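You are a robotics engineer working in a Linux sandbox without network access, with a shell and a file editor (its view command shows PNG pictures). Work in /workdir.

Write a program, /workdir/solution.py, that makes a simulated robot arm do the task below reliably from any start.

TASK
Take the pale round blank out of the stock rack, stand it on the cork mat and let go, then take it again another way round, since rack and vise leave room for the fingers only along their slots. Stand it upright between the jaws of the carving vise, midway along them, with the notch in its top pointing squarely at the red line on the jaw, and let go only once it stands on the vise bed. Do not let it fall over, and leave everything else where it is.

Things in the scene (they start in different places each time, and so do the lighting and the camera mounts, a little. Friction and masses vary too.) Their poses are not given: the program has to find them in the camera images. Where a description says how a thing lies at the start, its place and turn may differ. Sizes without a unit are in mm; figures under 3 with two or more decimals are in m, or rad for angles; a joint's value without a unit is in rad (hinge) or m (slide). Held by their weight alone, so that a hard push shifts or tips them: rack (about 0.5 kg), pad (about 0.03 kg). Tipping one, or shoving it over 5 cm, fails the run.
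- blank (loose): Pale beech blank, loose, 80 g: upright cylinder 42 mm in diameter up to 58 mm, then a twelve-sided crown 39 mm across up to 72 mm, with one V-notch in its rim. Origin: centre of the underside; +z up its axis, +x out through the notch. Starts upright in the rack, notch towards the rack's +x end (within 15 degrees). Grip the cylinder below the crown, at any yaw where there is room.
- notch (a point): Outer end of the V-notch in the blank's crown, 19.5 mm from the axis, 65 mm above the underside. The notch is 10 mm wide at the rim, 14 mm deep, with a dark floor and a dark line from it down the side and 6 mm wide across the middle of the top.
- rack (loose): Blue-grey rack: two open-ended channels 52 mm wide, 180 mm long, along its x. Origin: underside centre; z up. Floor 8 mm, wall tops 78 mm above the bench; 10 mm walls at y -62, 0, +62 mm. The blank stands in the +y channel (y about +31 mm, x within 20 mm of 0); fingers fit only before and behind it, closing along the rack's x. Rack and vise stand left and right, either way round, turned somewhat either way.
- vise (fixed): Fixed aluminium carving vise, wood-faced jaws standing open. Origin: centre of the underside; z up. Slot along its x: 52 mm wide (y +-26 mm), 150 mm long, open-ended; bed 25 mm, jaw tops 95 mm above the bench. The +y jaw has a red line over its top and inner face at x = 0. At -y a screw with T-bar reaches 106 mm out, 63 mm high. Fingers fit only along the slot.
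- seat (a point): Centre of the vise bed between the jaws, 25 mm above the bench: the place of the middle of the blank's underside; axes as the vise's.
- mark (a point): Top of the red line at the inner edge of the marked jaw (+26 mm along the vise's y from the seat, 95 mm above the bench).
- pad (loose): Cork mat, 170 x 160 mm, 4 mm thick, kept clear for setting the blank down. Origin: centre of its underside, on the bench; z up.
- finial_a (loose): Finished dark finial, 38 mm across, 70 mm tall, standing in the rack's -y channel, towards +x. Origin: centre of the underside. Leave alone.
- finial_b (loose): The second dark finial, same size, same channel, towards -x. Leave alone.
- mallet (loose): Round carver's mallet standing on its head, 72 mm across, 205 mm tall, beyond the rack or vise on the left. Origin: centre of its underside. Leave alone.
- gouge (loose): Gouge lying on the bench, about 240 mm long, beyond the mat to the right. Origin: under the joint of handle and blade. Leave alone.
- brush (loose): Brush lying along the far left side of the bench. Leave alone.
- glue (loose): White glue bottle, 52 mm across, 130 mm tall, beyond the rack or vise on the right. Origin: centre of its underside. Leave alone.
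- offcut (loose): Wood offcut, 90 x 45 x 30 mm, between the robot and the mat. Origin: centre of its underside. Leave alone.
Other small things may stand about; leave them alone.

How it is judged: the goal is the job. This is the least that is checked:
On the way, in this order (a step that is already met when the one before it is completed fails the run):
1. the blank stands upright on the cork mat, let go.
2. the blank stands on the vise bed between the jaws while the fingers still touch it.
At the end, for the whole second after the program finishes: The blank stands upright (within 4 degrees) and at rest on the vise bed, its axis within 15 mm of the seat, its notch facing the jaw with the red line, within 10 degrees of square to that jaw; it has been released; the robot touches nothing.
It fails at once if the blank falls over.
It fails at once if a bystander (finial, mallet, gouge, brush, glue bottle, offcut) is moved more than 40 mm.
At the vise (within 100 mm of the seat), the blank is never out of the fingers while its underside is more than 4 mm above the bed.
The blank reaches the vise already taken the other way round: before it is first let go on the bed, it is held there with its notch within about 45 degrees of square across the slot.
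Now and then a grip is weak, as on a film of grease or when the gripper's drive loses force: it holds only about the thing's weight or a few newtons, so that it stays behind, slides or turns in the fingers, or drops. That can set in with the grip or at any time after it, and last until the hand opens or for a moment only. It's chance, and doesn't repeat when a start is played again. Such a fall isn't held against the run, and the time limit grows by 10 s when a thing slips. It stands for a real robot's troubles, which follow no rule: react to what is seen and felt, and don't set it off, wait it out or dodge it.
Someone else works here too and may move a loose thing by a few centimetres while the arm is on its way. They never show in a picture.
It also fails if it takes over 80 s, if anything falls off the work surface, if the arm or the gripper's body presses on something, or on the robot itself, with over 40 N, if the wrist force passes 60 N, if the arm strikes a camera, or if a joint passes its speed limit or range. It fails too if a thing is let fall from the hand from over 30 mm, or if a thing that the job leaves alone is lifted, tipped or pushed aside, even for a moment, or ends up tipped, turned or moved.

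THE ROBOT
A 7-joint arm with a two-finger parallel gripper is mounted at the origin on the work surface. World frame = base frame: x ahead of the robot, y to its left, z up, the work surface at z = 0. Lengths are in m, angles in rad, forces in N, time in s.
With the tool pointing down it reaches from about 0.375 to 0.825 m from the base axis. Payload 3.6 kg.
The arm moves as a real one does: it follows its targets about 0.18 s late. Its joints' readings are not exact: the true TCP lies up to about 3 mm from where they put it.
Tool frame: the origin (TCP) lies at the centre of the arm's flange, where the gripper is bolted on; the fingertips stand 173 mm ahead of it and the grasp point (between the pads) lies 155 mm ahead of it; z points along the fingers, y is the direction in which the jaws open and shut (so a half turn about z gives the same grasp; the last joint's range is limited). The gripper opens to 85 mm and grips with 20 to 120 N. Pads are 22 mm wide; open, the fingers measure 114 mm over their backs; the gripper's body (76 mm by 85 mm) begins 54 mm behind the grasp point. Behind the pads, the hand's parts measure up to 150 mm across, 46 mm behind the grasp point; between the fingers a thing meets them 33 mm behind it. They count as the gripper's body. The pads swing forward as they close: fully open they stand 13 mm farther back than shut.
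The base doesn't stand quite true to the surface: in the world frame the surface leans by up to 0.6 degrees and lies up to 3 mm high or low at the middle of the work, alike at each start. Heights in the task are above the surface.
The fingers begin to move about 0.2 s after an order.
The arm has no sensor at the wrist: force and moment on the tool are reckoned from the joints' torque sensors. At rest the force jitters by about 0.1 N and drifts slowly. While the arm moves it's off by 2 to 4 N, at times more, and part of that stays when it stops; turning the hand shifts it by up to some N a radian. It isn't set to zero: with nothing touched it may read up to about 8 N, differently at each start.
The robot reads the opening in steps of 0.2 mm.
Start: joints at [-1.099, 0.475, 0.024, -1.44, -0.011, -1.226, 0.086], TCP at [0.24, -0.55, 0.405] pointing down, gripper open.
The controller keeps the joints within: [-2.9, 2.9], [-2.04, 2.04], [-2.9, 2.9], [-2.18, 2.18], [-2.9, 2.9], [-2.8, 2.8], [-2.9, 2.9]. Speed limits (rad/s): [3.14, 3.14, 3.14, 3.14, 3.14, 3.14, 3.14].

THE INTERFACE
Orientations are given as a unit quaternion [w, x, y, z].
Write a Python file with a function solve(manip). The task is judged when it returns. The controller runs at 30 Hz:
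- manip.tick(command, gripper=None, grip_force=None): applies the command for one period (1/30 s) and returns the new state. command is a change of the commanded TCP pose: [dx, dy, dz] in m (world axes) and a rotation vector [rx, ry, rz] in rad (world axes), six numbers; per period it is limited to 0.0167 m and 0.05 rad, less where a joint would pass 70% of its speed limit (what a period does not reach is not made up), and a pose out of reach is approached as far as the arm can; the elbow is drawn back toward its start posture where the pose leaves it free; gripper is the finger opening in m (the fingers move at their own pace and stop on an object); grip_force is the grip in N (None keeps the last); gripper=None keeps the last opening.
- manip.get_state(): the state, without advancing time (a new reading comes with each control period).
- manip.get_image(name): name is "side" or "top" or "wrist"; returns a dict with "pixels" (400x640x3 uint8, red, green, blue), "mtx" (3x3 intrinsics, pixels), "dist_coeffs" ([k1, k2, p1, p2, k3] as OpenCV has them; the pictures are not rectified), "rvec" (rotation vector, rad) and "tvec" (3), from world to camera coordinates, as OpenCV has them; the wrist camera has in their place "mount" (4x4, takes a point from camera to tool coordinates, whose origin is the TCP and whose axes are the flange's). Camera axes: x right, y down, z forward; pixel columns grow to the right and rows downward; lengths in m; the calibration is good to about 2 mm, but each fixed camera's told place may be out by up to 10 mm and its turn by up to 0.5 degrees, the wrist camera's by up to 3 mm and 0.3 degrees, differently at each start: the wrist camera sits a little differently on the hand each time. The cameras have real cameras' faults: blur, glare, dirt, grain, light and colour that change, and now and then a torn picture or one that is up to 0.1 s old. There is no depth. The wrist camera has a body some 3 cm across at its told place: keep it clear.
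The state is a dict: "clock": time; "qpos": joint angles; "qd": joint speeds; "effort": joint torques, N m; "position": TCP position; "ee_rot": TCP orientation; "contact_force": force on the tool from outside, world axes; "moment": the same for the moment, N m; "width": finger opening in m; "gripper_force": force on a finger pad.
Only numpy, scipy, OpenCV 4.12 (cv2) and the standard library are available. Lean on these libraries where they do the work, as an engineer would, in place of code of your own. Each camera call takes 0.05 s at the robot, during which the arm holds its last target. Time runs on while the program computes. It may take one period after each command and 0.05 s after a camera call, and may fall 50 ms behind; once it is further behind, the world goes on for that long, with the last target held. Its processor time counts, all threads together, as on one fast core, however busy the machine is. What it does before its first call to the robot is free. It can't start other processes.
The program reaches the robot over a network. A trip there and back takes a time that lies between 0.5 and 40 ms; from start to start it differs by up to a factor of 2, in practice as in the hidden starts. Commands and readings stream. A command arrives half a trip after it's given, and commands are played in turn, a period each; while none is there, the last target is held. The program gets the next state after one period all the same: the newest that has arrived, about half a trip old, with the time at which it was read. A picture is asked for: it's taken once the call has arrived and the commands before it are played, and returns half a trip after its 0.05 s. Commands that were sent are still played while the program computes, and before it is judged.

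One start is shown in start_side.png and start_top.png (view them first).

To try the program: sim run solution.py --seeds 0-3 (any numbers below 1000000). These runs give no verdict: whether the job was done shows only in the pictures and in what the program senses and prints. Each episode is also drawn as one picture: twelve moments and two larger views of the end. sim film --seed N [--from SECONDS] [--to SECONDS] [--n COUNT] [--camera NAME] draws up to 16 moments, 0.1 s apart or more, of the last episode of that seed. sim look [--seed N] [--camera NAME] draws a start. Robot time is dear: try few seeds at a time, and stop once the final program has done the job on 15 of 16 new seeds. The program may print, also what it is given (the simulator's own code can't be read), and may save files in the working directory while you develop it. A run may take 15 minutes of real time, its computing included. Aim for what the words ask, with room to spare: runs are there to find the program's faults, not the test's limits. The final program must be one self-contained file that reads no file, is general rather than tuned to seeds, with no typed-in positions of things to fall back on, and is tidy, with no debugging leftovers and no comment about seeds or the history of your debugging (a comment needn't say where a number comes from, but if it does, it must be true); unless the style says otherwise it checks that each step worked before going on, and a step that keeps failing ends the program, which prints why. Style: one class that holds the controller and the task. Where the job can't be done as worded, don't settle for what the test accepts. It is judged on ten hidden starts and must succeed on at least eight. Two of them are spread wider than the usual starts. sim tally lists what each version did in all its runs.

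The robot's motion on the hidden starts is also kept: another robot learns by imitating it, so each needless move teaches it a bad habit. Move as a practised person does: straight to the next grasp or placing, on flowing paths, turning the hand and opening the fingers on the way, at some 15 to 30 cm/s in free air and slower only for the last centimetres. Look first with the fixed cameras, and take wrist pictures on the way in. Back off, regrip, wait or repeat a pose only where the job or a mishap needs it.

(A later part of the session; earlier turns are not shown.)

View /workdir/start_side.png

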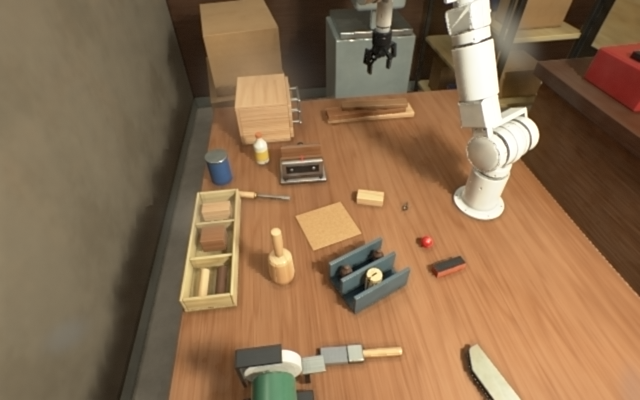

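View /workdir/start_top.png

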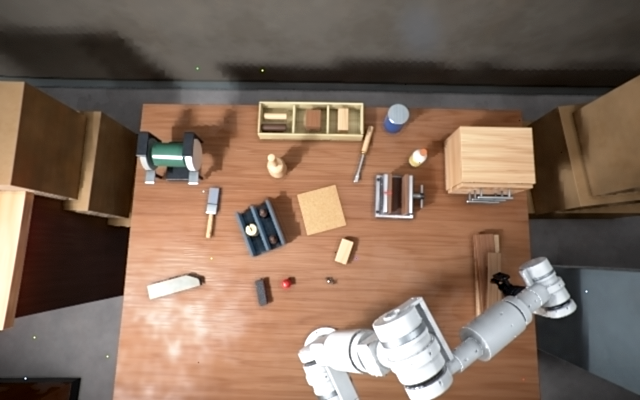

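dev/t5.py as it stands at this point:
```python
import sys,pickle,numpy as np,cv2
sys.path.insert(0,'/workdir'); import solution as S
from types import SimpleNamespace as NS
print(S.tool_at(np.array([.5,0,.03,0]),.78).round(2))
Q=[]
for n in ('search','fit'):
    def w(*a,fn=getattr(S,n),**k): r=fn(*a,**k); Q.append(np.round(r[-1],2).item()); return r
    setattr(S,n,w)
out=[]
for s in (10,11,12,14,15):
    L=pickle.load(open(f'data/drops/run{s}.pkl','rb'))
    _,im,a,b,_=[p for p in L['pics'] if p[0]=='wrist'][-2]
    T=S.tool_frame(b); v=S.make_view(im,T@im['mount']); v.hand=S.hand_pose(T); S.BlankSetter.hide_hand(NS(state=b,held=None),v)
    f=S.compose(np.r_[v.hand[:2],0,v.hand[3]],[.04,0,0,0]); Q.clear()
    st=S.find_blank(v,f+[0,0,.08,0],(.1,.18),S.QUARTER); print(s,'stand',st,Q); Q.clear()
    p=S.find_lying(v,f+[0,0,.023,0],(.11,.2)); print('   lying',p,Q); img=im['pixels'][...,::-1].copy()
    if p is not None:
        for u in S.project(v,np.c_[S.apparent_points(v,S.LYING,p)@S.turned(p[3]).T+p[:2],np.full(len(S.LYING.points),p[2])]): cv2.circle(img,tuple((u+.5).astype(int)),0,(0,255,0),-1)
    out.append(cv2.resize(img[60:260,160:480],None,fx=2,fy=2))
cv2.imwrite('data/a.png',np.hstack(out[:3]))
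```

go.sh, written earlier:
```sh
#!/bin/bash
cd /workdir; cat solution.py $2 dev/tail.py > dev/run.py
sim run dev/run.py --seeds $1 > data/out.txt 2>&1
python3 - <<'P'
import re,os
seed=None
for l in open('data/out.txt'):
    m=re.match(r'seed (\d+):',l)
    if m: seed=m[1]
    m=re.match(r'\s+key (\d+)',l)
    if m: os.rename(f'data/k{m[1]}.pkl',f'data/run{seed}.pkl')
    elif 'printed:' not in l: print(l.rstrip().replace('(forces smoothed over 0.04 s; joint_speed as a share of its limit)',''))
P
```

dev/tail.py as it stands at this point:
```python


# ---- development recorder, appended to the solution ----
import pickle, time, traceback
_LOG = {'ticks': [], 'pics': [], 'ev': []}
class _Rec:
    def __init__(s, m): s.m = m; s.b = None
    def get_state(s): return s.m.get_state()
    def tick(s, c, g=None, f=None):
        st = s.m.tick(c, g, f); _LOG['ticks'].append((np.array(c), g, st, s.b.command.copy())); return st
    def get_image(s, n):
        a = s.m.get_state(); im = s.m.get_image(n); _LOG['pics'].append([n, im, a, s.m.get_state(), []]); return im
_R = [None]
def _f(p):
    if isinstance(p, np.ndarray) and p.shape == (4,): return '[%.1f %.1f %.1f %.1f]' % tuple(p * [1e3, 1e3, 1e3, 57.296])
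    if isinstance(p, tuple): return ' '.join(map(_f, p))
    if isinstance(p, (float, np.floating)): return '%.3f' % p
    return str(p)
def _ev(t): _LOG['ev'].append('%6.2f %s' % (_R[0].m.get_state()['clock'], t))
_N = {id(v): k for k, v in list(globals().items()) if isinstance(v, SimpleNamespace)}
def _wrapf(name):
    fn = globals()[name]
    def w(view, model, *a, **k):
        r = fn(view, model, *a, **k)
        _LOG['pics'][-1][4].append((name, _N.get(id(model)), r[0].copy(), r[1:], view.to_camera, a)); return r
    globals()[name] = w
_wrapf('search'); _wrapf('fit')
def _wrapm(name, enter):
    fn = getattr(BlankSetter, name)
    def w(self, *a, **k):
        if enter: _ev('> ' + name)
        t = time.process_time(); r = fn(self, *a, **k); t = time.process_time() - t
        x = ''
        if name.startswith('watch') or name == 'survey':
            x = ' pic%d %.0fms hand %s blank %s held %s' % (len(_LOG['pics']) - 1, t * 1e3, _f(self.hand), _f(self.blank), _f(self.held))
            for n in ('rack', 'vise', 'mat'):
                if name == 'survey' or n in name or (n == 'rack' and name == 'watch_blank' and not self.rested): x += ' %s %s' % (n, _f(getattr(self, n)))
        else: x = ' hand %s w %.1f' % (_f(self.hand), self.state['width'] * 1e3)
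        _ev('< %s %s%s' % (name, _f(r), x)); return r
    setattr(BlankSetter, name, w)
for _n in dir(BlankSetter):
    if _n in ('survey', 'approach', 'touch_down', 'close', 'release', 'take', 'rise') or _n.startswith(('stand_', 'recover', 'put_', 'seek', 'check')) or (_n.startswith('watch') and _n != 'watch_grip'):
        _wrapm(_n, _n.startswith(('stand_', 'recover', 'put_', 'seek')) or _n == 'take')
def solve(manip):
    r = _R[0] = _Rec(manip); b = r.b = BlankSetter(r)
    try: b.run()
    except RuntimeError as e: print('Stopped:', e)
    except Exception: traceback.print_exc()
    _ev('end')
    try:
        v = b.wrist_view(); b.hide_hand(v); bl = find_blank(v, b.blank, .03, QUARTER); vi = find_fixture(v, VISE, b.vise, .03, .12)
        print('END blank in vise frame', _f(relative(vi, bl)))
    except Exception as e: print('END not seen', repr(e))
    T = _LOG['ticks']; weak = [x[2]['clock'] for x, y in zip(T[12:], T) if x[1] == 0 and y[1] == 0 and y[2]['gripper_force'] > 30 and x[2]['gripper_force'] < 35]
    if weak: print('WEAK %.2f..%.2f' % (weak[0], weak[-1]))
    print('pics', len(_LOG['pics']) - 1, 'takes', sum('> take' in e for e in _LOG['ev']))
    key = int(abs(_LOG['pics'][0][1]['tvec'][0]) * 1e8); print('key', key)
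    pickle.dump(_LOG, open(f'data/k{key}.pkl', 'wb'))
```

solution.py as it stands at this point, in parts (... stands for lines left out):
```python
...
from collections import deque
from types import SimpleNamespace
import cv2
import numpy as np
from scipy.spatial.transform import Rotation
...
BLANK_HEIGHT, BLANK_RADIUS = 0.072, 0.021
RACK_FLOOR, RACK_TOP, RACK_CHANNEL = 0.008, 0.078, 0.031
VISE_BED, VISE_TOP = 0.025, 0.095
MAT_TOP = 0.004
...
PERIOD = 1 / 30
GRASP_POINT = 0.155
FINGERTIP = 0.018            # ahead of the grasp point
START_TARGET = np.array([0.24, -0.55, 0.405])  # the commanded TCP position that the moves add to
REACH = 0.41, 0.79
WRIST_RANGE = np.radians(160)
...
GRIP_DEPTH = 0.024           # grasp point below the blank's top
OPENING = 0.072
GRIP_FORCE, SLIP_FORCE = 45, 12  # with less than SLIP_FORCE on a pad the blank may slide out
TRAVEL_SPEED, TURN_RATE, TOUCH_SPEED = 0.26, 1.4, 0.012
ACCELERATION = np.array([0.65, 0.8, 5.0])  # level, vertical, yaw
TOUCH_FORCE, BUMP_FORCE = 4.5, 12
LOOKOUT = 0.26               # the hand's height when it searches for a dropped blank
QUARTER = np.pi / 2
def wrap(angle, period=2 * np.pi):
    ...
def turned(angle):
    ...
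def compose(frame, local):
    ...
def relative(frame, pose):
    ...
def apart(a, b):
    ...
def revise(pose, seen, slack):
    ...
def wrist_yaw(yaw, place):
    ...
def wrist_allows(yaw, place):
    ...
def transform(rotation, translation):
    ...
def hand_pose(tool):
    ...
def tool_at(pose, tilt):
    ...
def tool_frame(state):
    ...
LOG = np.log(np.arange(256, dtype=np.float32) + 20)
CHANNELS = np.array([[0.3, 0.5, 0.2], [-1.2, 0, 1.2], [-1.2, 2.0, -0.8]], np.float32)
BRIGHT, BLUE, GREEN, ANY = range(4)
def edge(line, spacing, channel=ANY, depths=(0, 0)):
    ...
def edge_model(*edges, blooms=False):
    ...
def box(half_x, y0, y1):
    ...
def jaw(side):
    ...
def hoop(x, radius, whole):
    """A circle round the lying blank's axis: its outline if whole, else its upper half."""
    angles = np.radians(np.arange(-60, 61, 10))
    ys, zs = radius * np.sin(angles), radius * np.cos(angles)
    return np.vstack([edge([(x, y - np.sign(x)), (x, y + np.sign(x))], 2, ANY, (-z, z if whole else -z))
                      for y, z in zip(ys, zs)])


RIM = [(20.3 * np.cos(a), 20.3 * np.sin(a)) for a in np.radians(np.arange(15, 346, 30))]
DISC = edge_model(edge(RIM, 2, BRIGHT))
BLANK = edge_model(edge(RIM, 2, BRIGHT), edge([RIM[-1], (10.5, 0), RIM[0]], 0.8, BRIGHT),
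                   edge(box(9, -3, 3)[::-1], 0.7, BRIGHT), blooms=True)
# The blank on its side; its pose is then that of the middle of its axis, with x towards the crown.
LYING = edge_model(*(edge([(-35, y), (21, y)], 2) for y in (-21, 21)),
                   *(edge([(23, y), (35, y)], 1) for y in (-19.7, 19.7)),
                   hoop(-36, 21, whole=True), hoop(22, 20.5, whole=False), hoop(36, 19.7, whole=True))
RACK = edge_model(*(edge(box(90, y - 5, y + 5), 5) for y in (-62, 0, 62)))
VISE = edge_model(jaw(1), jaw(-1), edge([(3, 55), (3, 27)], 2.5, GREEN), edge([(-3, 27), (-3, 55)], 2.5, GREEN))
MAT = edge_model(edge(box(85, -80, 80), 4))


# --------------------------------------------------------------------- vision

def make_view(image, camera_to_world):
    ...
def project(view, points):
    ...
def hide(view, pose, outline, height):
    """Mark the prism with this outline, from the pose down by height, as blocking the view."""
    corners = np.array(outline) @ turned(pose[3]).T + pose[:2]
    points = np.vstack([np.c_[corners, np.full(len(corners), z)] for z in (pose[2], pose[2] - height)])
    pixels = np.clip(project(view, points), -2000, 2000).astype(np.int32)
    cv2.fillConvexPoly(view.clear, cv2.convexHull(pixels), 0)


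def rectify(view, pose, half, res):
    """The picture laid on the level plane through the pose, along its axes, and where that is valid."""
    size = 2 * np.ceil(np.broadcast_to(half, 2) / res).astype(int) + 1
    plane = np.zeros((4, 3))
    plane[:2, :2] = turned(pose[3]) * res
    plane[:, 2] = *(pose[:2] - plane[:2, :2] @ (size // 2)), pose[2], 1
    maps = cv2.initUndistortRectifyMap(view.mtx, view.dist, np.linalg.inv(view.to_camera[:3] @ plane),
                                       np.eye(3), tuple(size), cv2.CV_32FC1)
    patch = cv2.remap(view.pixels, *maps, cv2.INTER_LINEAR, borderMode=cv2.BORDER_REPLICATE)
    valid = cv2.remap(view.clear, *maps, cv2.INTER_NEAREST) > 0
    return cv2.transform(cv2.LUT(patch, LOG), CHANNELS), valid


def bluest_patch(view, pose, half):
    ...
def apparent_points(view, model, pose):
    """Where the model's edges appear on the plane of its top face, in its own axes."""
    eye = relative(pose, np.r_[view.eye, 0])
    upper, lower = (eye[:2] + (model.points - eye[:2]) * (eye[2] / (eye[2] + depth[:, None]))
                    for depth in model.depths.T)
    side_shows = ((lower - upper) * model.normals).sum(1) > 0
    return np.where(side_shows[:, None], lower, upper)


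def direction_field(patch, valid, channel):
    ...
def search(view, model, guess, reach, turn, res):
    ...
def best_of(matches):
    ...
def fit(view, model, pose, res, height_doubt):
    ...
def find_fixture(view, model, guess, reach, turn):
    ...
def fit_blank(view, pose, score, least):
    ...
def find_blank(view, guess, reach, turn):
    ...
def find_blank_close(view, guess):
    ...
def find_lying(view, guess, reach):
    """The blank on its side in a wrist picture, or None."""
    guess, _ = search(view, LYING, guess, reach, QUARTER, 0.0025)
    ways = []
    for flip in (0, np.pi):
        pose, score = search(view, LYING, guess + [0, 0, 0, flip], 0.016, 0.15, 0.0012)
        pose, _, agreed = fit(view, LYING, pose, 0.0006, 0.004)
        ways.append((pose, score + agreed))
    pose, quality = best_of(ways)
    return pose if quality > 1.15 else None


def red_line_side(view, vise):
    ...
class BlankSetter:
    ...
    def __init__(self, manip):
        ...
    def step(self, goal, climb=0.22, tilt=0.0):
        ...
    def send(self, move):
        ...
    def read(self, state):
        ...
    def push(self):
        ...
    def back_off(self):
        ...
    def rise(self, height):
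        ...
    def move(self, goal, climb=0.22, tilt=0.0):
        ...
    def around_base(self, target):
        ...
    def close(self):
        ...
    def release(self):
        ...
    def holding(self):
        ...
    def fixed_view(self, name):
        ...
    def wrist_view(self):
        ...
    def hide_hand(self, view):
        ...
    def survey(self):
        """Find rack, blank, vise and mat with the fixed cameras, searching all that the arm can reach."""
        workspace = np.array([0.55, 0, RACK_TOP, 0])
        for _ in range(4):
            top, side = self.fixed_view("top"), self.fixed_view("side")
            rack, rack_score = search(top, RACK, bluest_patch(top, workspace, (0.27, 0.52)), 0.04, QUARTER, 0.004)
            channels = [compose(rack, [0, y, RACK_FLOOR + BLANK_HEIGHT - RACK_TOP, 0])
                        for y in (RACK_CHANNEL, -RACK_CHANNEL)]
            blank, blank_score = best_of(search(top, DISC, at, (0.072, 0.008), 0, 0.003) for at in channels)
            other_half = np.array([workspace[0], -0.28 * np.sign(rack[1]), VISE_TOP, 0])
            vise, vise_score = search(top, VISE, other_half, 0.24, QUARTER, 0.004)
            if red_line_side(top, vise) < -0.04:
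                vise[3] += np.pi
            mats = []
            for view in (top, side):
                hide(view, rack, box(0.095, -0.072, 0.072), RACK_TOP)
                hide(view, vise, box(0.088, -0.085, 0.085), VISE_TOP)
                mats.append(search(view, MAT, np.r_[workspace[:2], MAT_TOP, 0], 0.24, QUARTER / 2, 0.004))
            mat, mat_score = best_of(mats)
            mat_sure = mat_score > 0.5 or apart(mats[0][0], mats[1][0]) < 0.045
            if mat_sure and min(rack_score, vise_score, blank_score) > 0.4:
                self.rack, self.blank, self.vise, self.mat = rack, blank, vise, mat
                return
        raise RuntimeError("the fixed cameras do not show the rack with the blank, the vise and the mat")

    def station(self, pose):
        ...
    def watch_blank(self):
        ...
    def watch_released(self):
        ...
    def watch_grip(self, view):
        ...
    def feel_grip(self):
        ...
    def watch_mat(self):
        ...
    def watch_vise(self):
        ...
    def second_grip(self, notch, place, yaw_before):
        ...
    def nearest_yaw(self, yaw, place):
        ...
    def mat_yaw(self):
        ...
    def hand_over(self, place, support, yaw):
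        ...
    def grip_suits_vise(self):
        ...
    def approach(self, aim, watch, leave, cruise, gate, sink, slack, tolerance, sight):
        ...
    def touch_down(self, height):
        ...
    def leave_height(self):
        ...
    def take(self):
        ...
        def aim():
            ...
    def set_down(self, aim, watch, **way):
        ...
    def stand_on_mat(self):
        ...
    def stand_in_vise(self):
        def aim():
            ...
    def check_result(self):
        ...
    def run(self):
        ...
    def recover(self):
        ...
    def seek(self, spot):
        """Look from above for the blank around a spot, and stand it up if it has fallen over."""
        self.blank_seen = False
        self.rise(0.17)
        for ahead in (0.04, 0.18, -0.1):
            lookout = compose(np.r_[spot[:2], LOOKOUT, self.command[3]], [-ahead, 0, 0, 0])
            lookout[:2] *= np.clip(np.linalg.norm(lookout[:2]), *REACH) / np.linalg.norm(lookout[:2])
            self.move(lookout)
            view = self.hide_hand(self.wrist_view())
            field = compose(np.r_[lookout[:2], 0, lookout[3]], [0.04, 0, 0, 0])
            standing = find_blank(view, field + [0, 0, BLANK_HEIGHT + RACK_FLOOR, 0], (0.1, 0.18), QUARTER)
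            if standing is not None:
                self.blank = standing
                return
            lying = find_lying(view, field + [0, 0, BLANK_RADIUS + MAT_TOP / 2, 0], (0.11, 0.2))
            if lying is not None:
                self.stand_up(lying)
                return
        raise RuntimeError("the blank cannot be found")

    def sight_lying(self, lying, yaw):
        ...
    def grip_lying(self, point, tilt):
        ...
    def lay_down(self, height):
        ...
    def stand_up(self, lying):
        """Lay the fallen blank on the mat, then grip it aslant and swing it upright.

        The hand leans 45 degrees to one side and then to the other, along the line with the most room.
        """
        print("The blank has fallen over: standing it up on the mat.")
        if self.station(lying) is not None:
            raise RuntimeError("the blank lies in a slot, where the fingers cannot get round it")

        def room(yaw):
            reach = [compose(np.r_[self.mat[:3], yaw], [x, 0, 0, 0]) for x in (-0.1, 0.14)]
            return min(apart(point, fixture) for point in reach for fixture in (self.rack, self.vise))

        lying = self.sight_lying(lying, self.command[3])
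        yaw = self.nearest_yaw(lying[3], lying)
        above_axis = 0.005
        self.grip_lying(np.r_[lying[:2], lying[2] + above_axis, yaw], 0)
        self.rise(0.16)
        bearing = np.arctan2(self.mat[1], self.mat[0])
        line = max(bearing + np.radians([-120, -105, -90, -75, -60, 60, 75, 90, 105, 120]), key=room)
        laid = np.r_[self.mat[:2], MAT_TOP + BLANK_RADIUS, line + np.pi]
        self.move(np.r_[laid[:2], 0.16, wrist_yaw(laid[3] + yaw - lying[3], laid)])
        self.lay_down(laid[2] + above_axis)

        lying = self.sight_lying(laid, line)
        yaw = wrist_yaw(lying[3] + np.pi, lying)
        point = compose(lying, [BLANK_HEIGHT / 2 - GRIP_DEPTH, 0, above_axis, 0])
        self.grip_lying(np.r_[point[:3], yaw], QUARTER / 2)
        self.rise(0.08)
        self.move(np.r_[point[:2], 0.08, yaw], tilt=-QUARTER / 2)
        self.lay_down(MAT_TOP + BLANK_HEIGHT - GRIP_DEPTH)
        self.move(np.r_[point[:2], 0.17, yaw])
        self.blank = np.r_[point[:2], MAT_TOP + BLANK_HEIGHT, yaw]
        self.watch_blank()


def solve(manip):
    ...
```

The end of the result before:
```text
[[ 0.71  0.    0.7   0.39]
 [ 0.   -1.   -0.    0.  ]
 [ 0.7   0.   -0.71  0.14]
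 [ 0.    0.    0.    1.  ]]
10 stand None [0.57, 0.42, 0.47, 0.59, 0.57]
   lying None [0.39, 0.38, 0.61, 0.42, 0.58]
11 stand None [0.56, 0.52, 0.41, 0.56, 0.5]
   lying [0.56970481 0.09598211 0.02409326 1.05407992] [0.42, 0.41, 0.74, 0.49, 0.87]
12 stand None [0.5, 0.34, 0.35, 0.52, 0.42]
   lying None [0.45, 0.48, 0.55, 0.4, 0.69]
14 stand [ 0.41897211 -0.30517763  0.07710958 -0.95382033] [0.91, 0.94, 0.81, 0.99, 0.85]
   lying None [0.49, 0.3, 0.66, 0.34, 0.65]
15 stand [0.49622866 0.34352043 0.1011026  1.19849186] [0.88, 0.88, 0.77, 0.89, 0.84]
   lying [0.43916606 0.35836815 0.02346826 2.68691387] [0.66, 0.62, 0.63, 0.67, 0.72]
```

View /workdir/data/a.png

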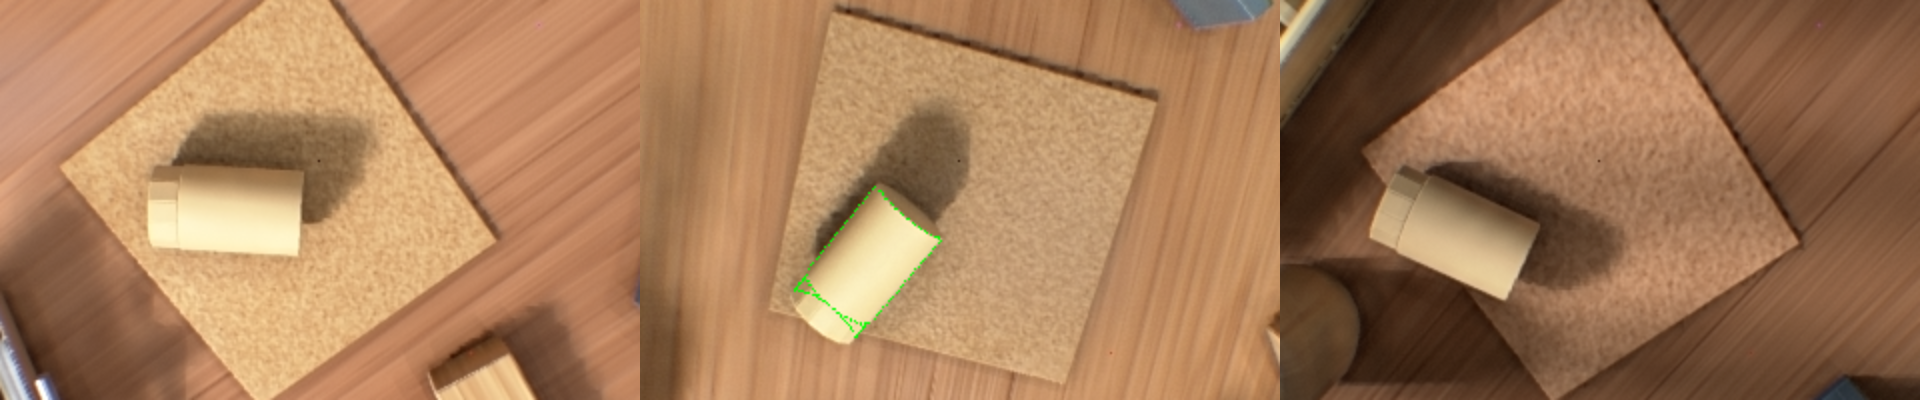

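```bash
cd /workdir; python3 - <<'E'
s=open('solution.py').read()
def rep(a,b):
    global s
    assert s.count(a)==1,(s.count(a),a); s=s.replace(a,b)
i=s.index('def hoop'); j=s.index('RIM = [')
s=s[:i]+'''def hoop(x, radius, outline):
    """A circle round the lying blank's axis: the part on its outline, or else its upper half."""
    angles = np.radians(np.arange(-60, 61, 10))
    return np.vstack([edge([(x, y - np.sign(x)), (x, y + np.sign(x))], 2, GREEN if outline else ANY,
                           (-z, z if outline else -z))
                      for y, z in radius * np.c_[np.sin(angles), np.cos(angles)]])


'''+s[j:]
i=s.index('LYING = '); j=s.index('RACK = edge_model')
s=s[:i]+'''LYING = edge_model(edge([(-35, -21), (21, -21)], 2, GREEN), edge([(21, 21), (-35, 21)], 2, GREEN),
                   edge([(23, -19.7), (35, -19.7)], 1, GREEN), edge([(35, 19.7), (23, 19.7)], 1, GREEN),
                   hoop(-36, 21, outline=True), hoop(36, 19.7, outline=True), hoop(22, 20.5, outline=False))
'''+s[j:]
rep('''    side_shows = ((lower - upper) * model.normals).sum(1) > 0
''','''    side_shows = ((lower - upper) * model.normals).sum(1) * (model.points * model.normals).sum(1) > 0
''')
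open('solution.py','w').write(s)
E
python3 dev/t5.py
```

View /workdir/data/a.png

```text
[[ 0.71  0.    0.7   0.39]
 [ 0.   -1.   -0.    0.  ]
 [ 0.7   0.   -0.71  0.14]
 [ 0.    0.    0.    1.  ]]
10 stand None [0.57, 0.42, 0.47, 0.59, 0.57]
   lying [0.62491199 0.07483017 0.02194907 0.90860509] [0.59, 0.62, 0.8, 0.54, 0.71]
11 stand None [0.56, 0.52, 0.41, 0.56, 0.5]
   lying [0.5696951  0.09854094 0.02076292 1.04728211] [0.67, 0.63, 0.62, 0.68, 0.68]
12 stand None [0.5, 0.34, 0.35, 0.52, 0.42]
   lying [0.72282654 0.19103986 0.02672987 0.28054149] [0.77, 0.77, 0.63, 0.71, 0.54]
14 stand [ 0.41897211 -0.30517763  0.07710958 -0.95382033] [0.91, 0.94, 0.81, 0.99, 0.85]
   lying None [0.51, 0.46, 0.64, 0.37, 0.61]
15 stand [0.49622866 0.34352043 0.1011026  1.19849186] [0.88, 0.88, 0.77, 0.89, 0.84]
   lying [0.47349991 0.40917492 0.02365292 5.81705202] [0.66, 0.54, 0.61, 0.53, 0.64]
```

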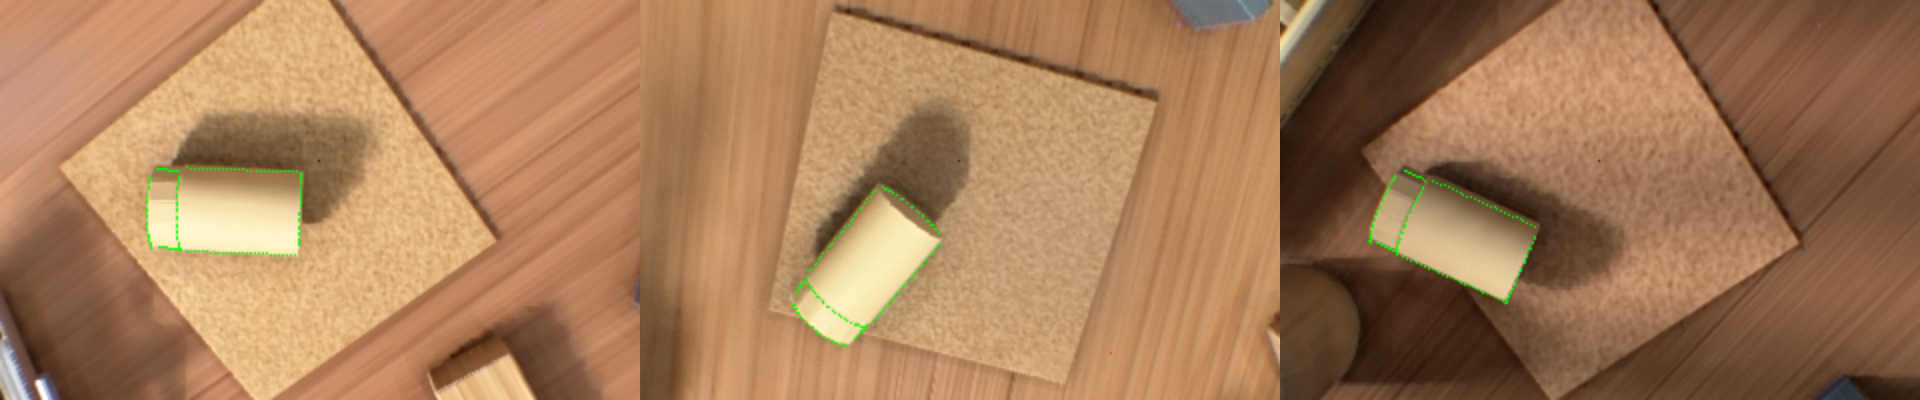

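```bash
cd /workdir; python3 - <<'E'
s=open('solution.py').read()
def rep(a,b):
    global s
    assert s.count(a)==1,(s.count(a),a); s=s.replace(a,b)
rep('''                hide(view, rack, box(0.095, -0.072, 0.072), RACK_TOP)
                hide(view, vise, box(0.088, -0.085, 0.085), VISE_TOP)
''','''                hide_fixtures(view, rack, vise)
''')
rep('''def rectify(''','''def hide_fixtures(view, rack, vise):
    hide(view, rack, box(0.095, -0.072, 0.072), RACK_TOP)
    hide(view, vise, box(0.088, -0.085, 0.085), VISE_TOP)


def rectify(''')
rep('''            lying = find_lying(view, field''','''            hide_fixtures(view, self.rack, self.vise)
            lying = find_lying(view, field''')
rep('''        if self.station(lying) is not None:
            raise RuntimeError("the blank lies in a slot, where the fingers cannot get round it")
''','')
rep("quality > 1.15","quality > 1.2")
rep('''raise RuntimeError("the blank cannot be found")''','''raise RuntimeError("the blank cannot be found where the fingers could get at it")''')
open('solution.py','w').write(s)
t=open('dev/tail.py').read()
t=t.replace("'take', 'rise')","'take', 'rise', 'move', 'sight_lying', 'grip_lying', 'lay_down')")
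open('dev/tail.py','w').write(t)
E
cat > dev/fault.sh <<'E'
#!/bin/bash
# seeds, grip number, delay, duration, opening
cat > /workdir/dev/drop.py <<P

_orig_send = BlankSetter.send
_st = {'n': 0, 't': None, 'was': False}
def _send(self, move):
    now = self.state['clock']; h = self.held is not None
    if h and not _st['was']:
        _st['n'] += 1
        if _st['n'] == $2: _st['t'] = now + $3
    if _st['was'] and not h: _st['t'] = None
    _st['was'] = h; keep = self.opening
    if _st['t'] and 0 <= now - _st['t'] < $4 and h: self.opening = $5
    _orig_send(self, move); self.opening = keep
BlankSetter.send = _send
P
/workdir/dev/go.sh $1 dev/drop.py > /workdir/data/o.txt; grep -v drawn /workdir/data/o.txt
E
chmod +x dev/fault.sh; dev/fault.sh 10,12 1 1.2 0.2 0.046;  dev/fault.sh 13 1 2.0 0.2 0.046; dev/fault.sh 9 1 0.0 5 0.0422
```

```text
seed 10: ran (12.1 s, 1.07 s of it while the program computed)
  peaks : {'wrist_N': 8.04, 'joint_speed': 0.2}
    The blank has slipped out of the fingers.
    Stopped: the blank cannot be found where the fingers could get at it
    END not seen TypeError("'NoneType' object is not subscriptable")
    WEAK 5.49..5.71
    pics 9 takes 1
seed 12: ran (13.7 s, 1.06 s of it while the program computed)
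  peaks : {'wrist_N': 6.99, 'joint_speed': 0.4}
    The blank has slipped out of the fingers.
    Stopped: the blank cannot be found where the fingers could get at it
    END not seen TypeError("'NoneType' object is not subscriptable")
    WEAK 6.97..7.23
    pics 10 takes 1
2 run
seed 13: ran (13.09 s, 0.91 s of it while the program computed)
  peaks : {'wrist_N': 11.19, 'joint_speed': 0.39}; upsets: ['pad was moved 32 mm at 5.4 s']
    The blank has slipped out of the fingers.
    Stopped: the blank cannot be found where the fingers could get at it
    END not seen TypeError("'NoneType' object is not subscriptable")
    WEAK 6.28..6.38
    pics 11 takes 1
1 run
seed 9: ran (20.65 s, 0.53 s of it while the program computed)
  peaks : {'wrist_N': 13.73, 'joint_speed': 0.49}; upsets: ['pad was moved 22 mm at 10.6 s']
    The grip has weakened: putting the blank back to take it again.
    The blank has slipped out of the fingers.
    The blank stands 1.6 mm from the seat, its notch -0.2 degrees from square.
    END blank in vise frame [-0.7 2.0 0.6 89.2]
    pics 20 takes 3
1 run
```

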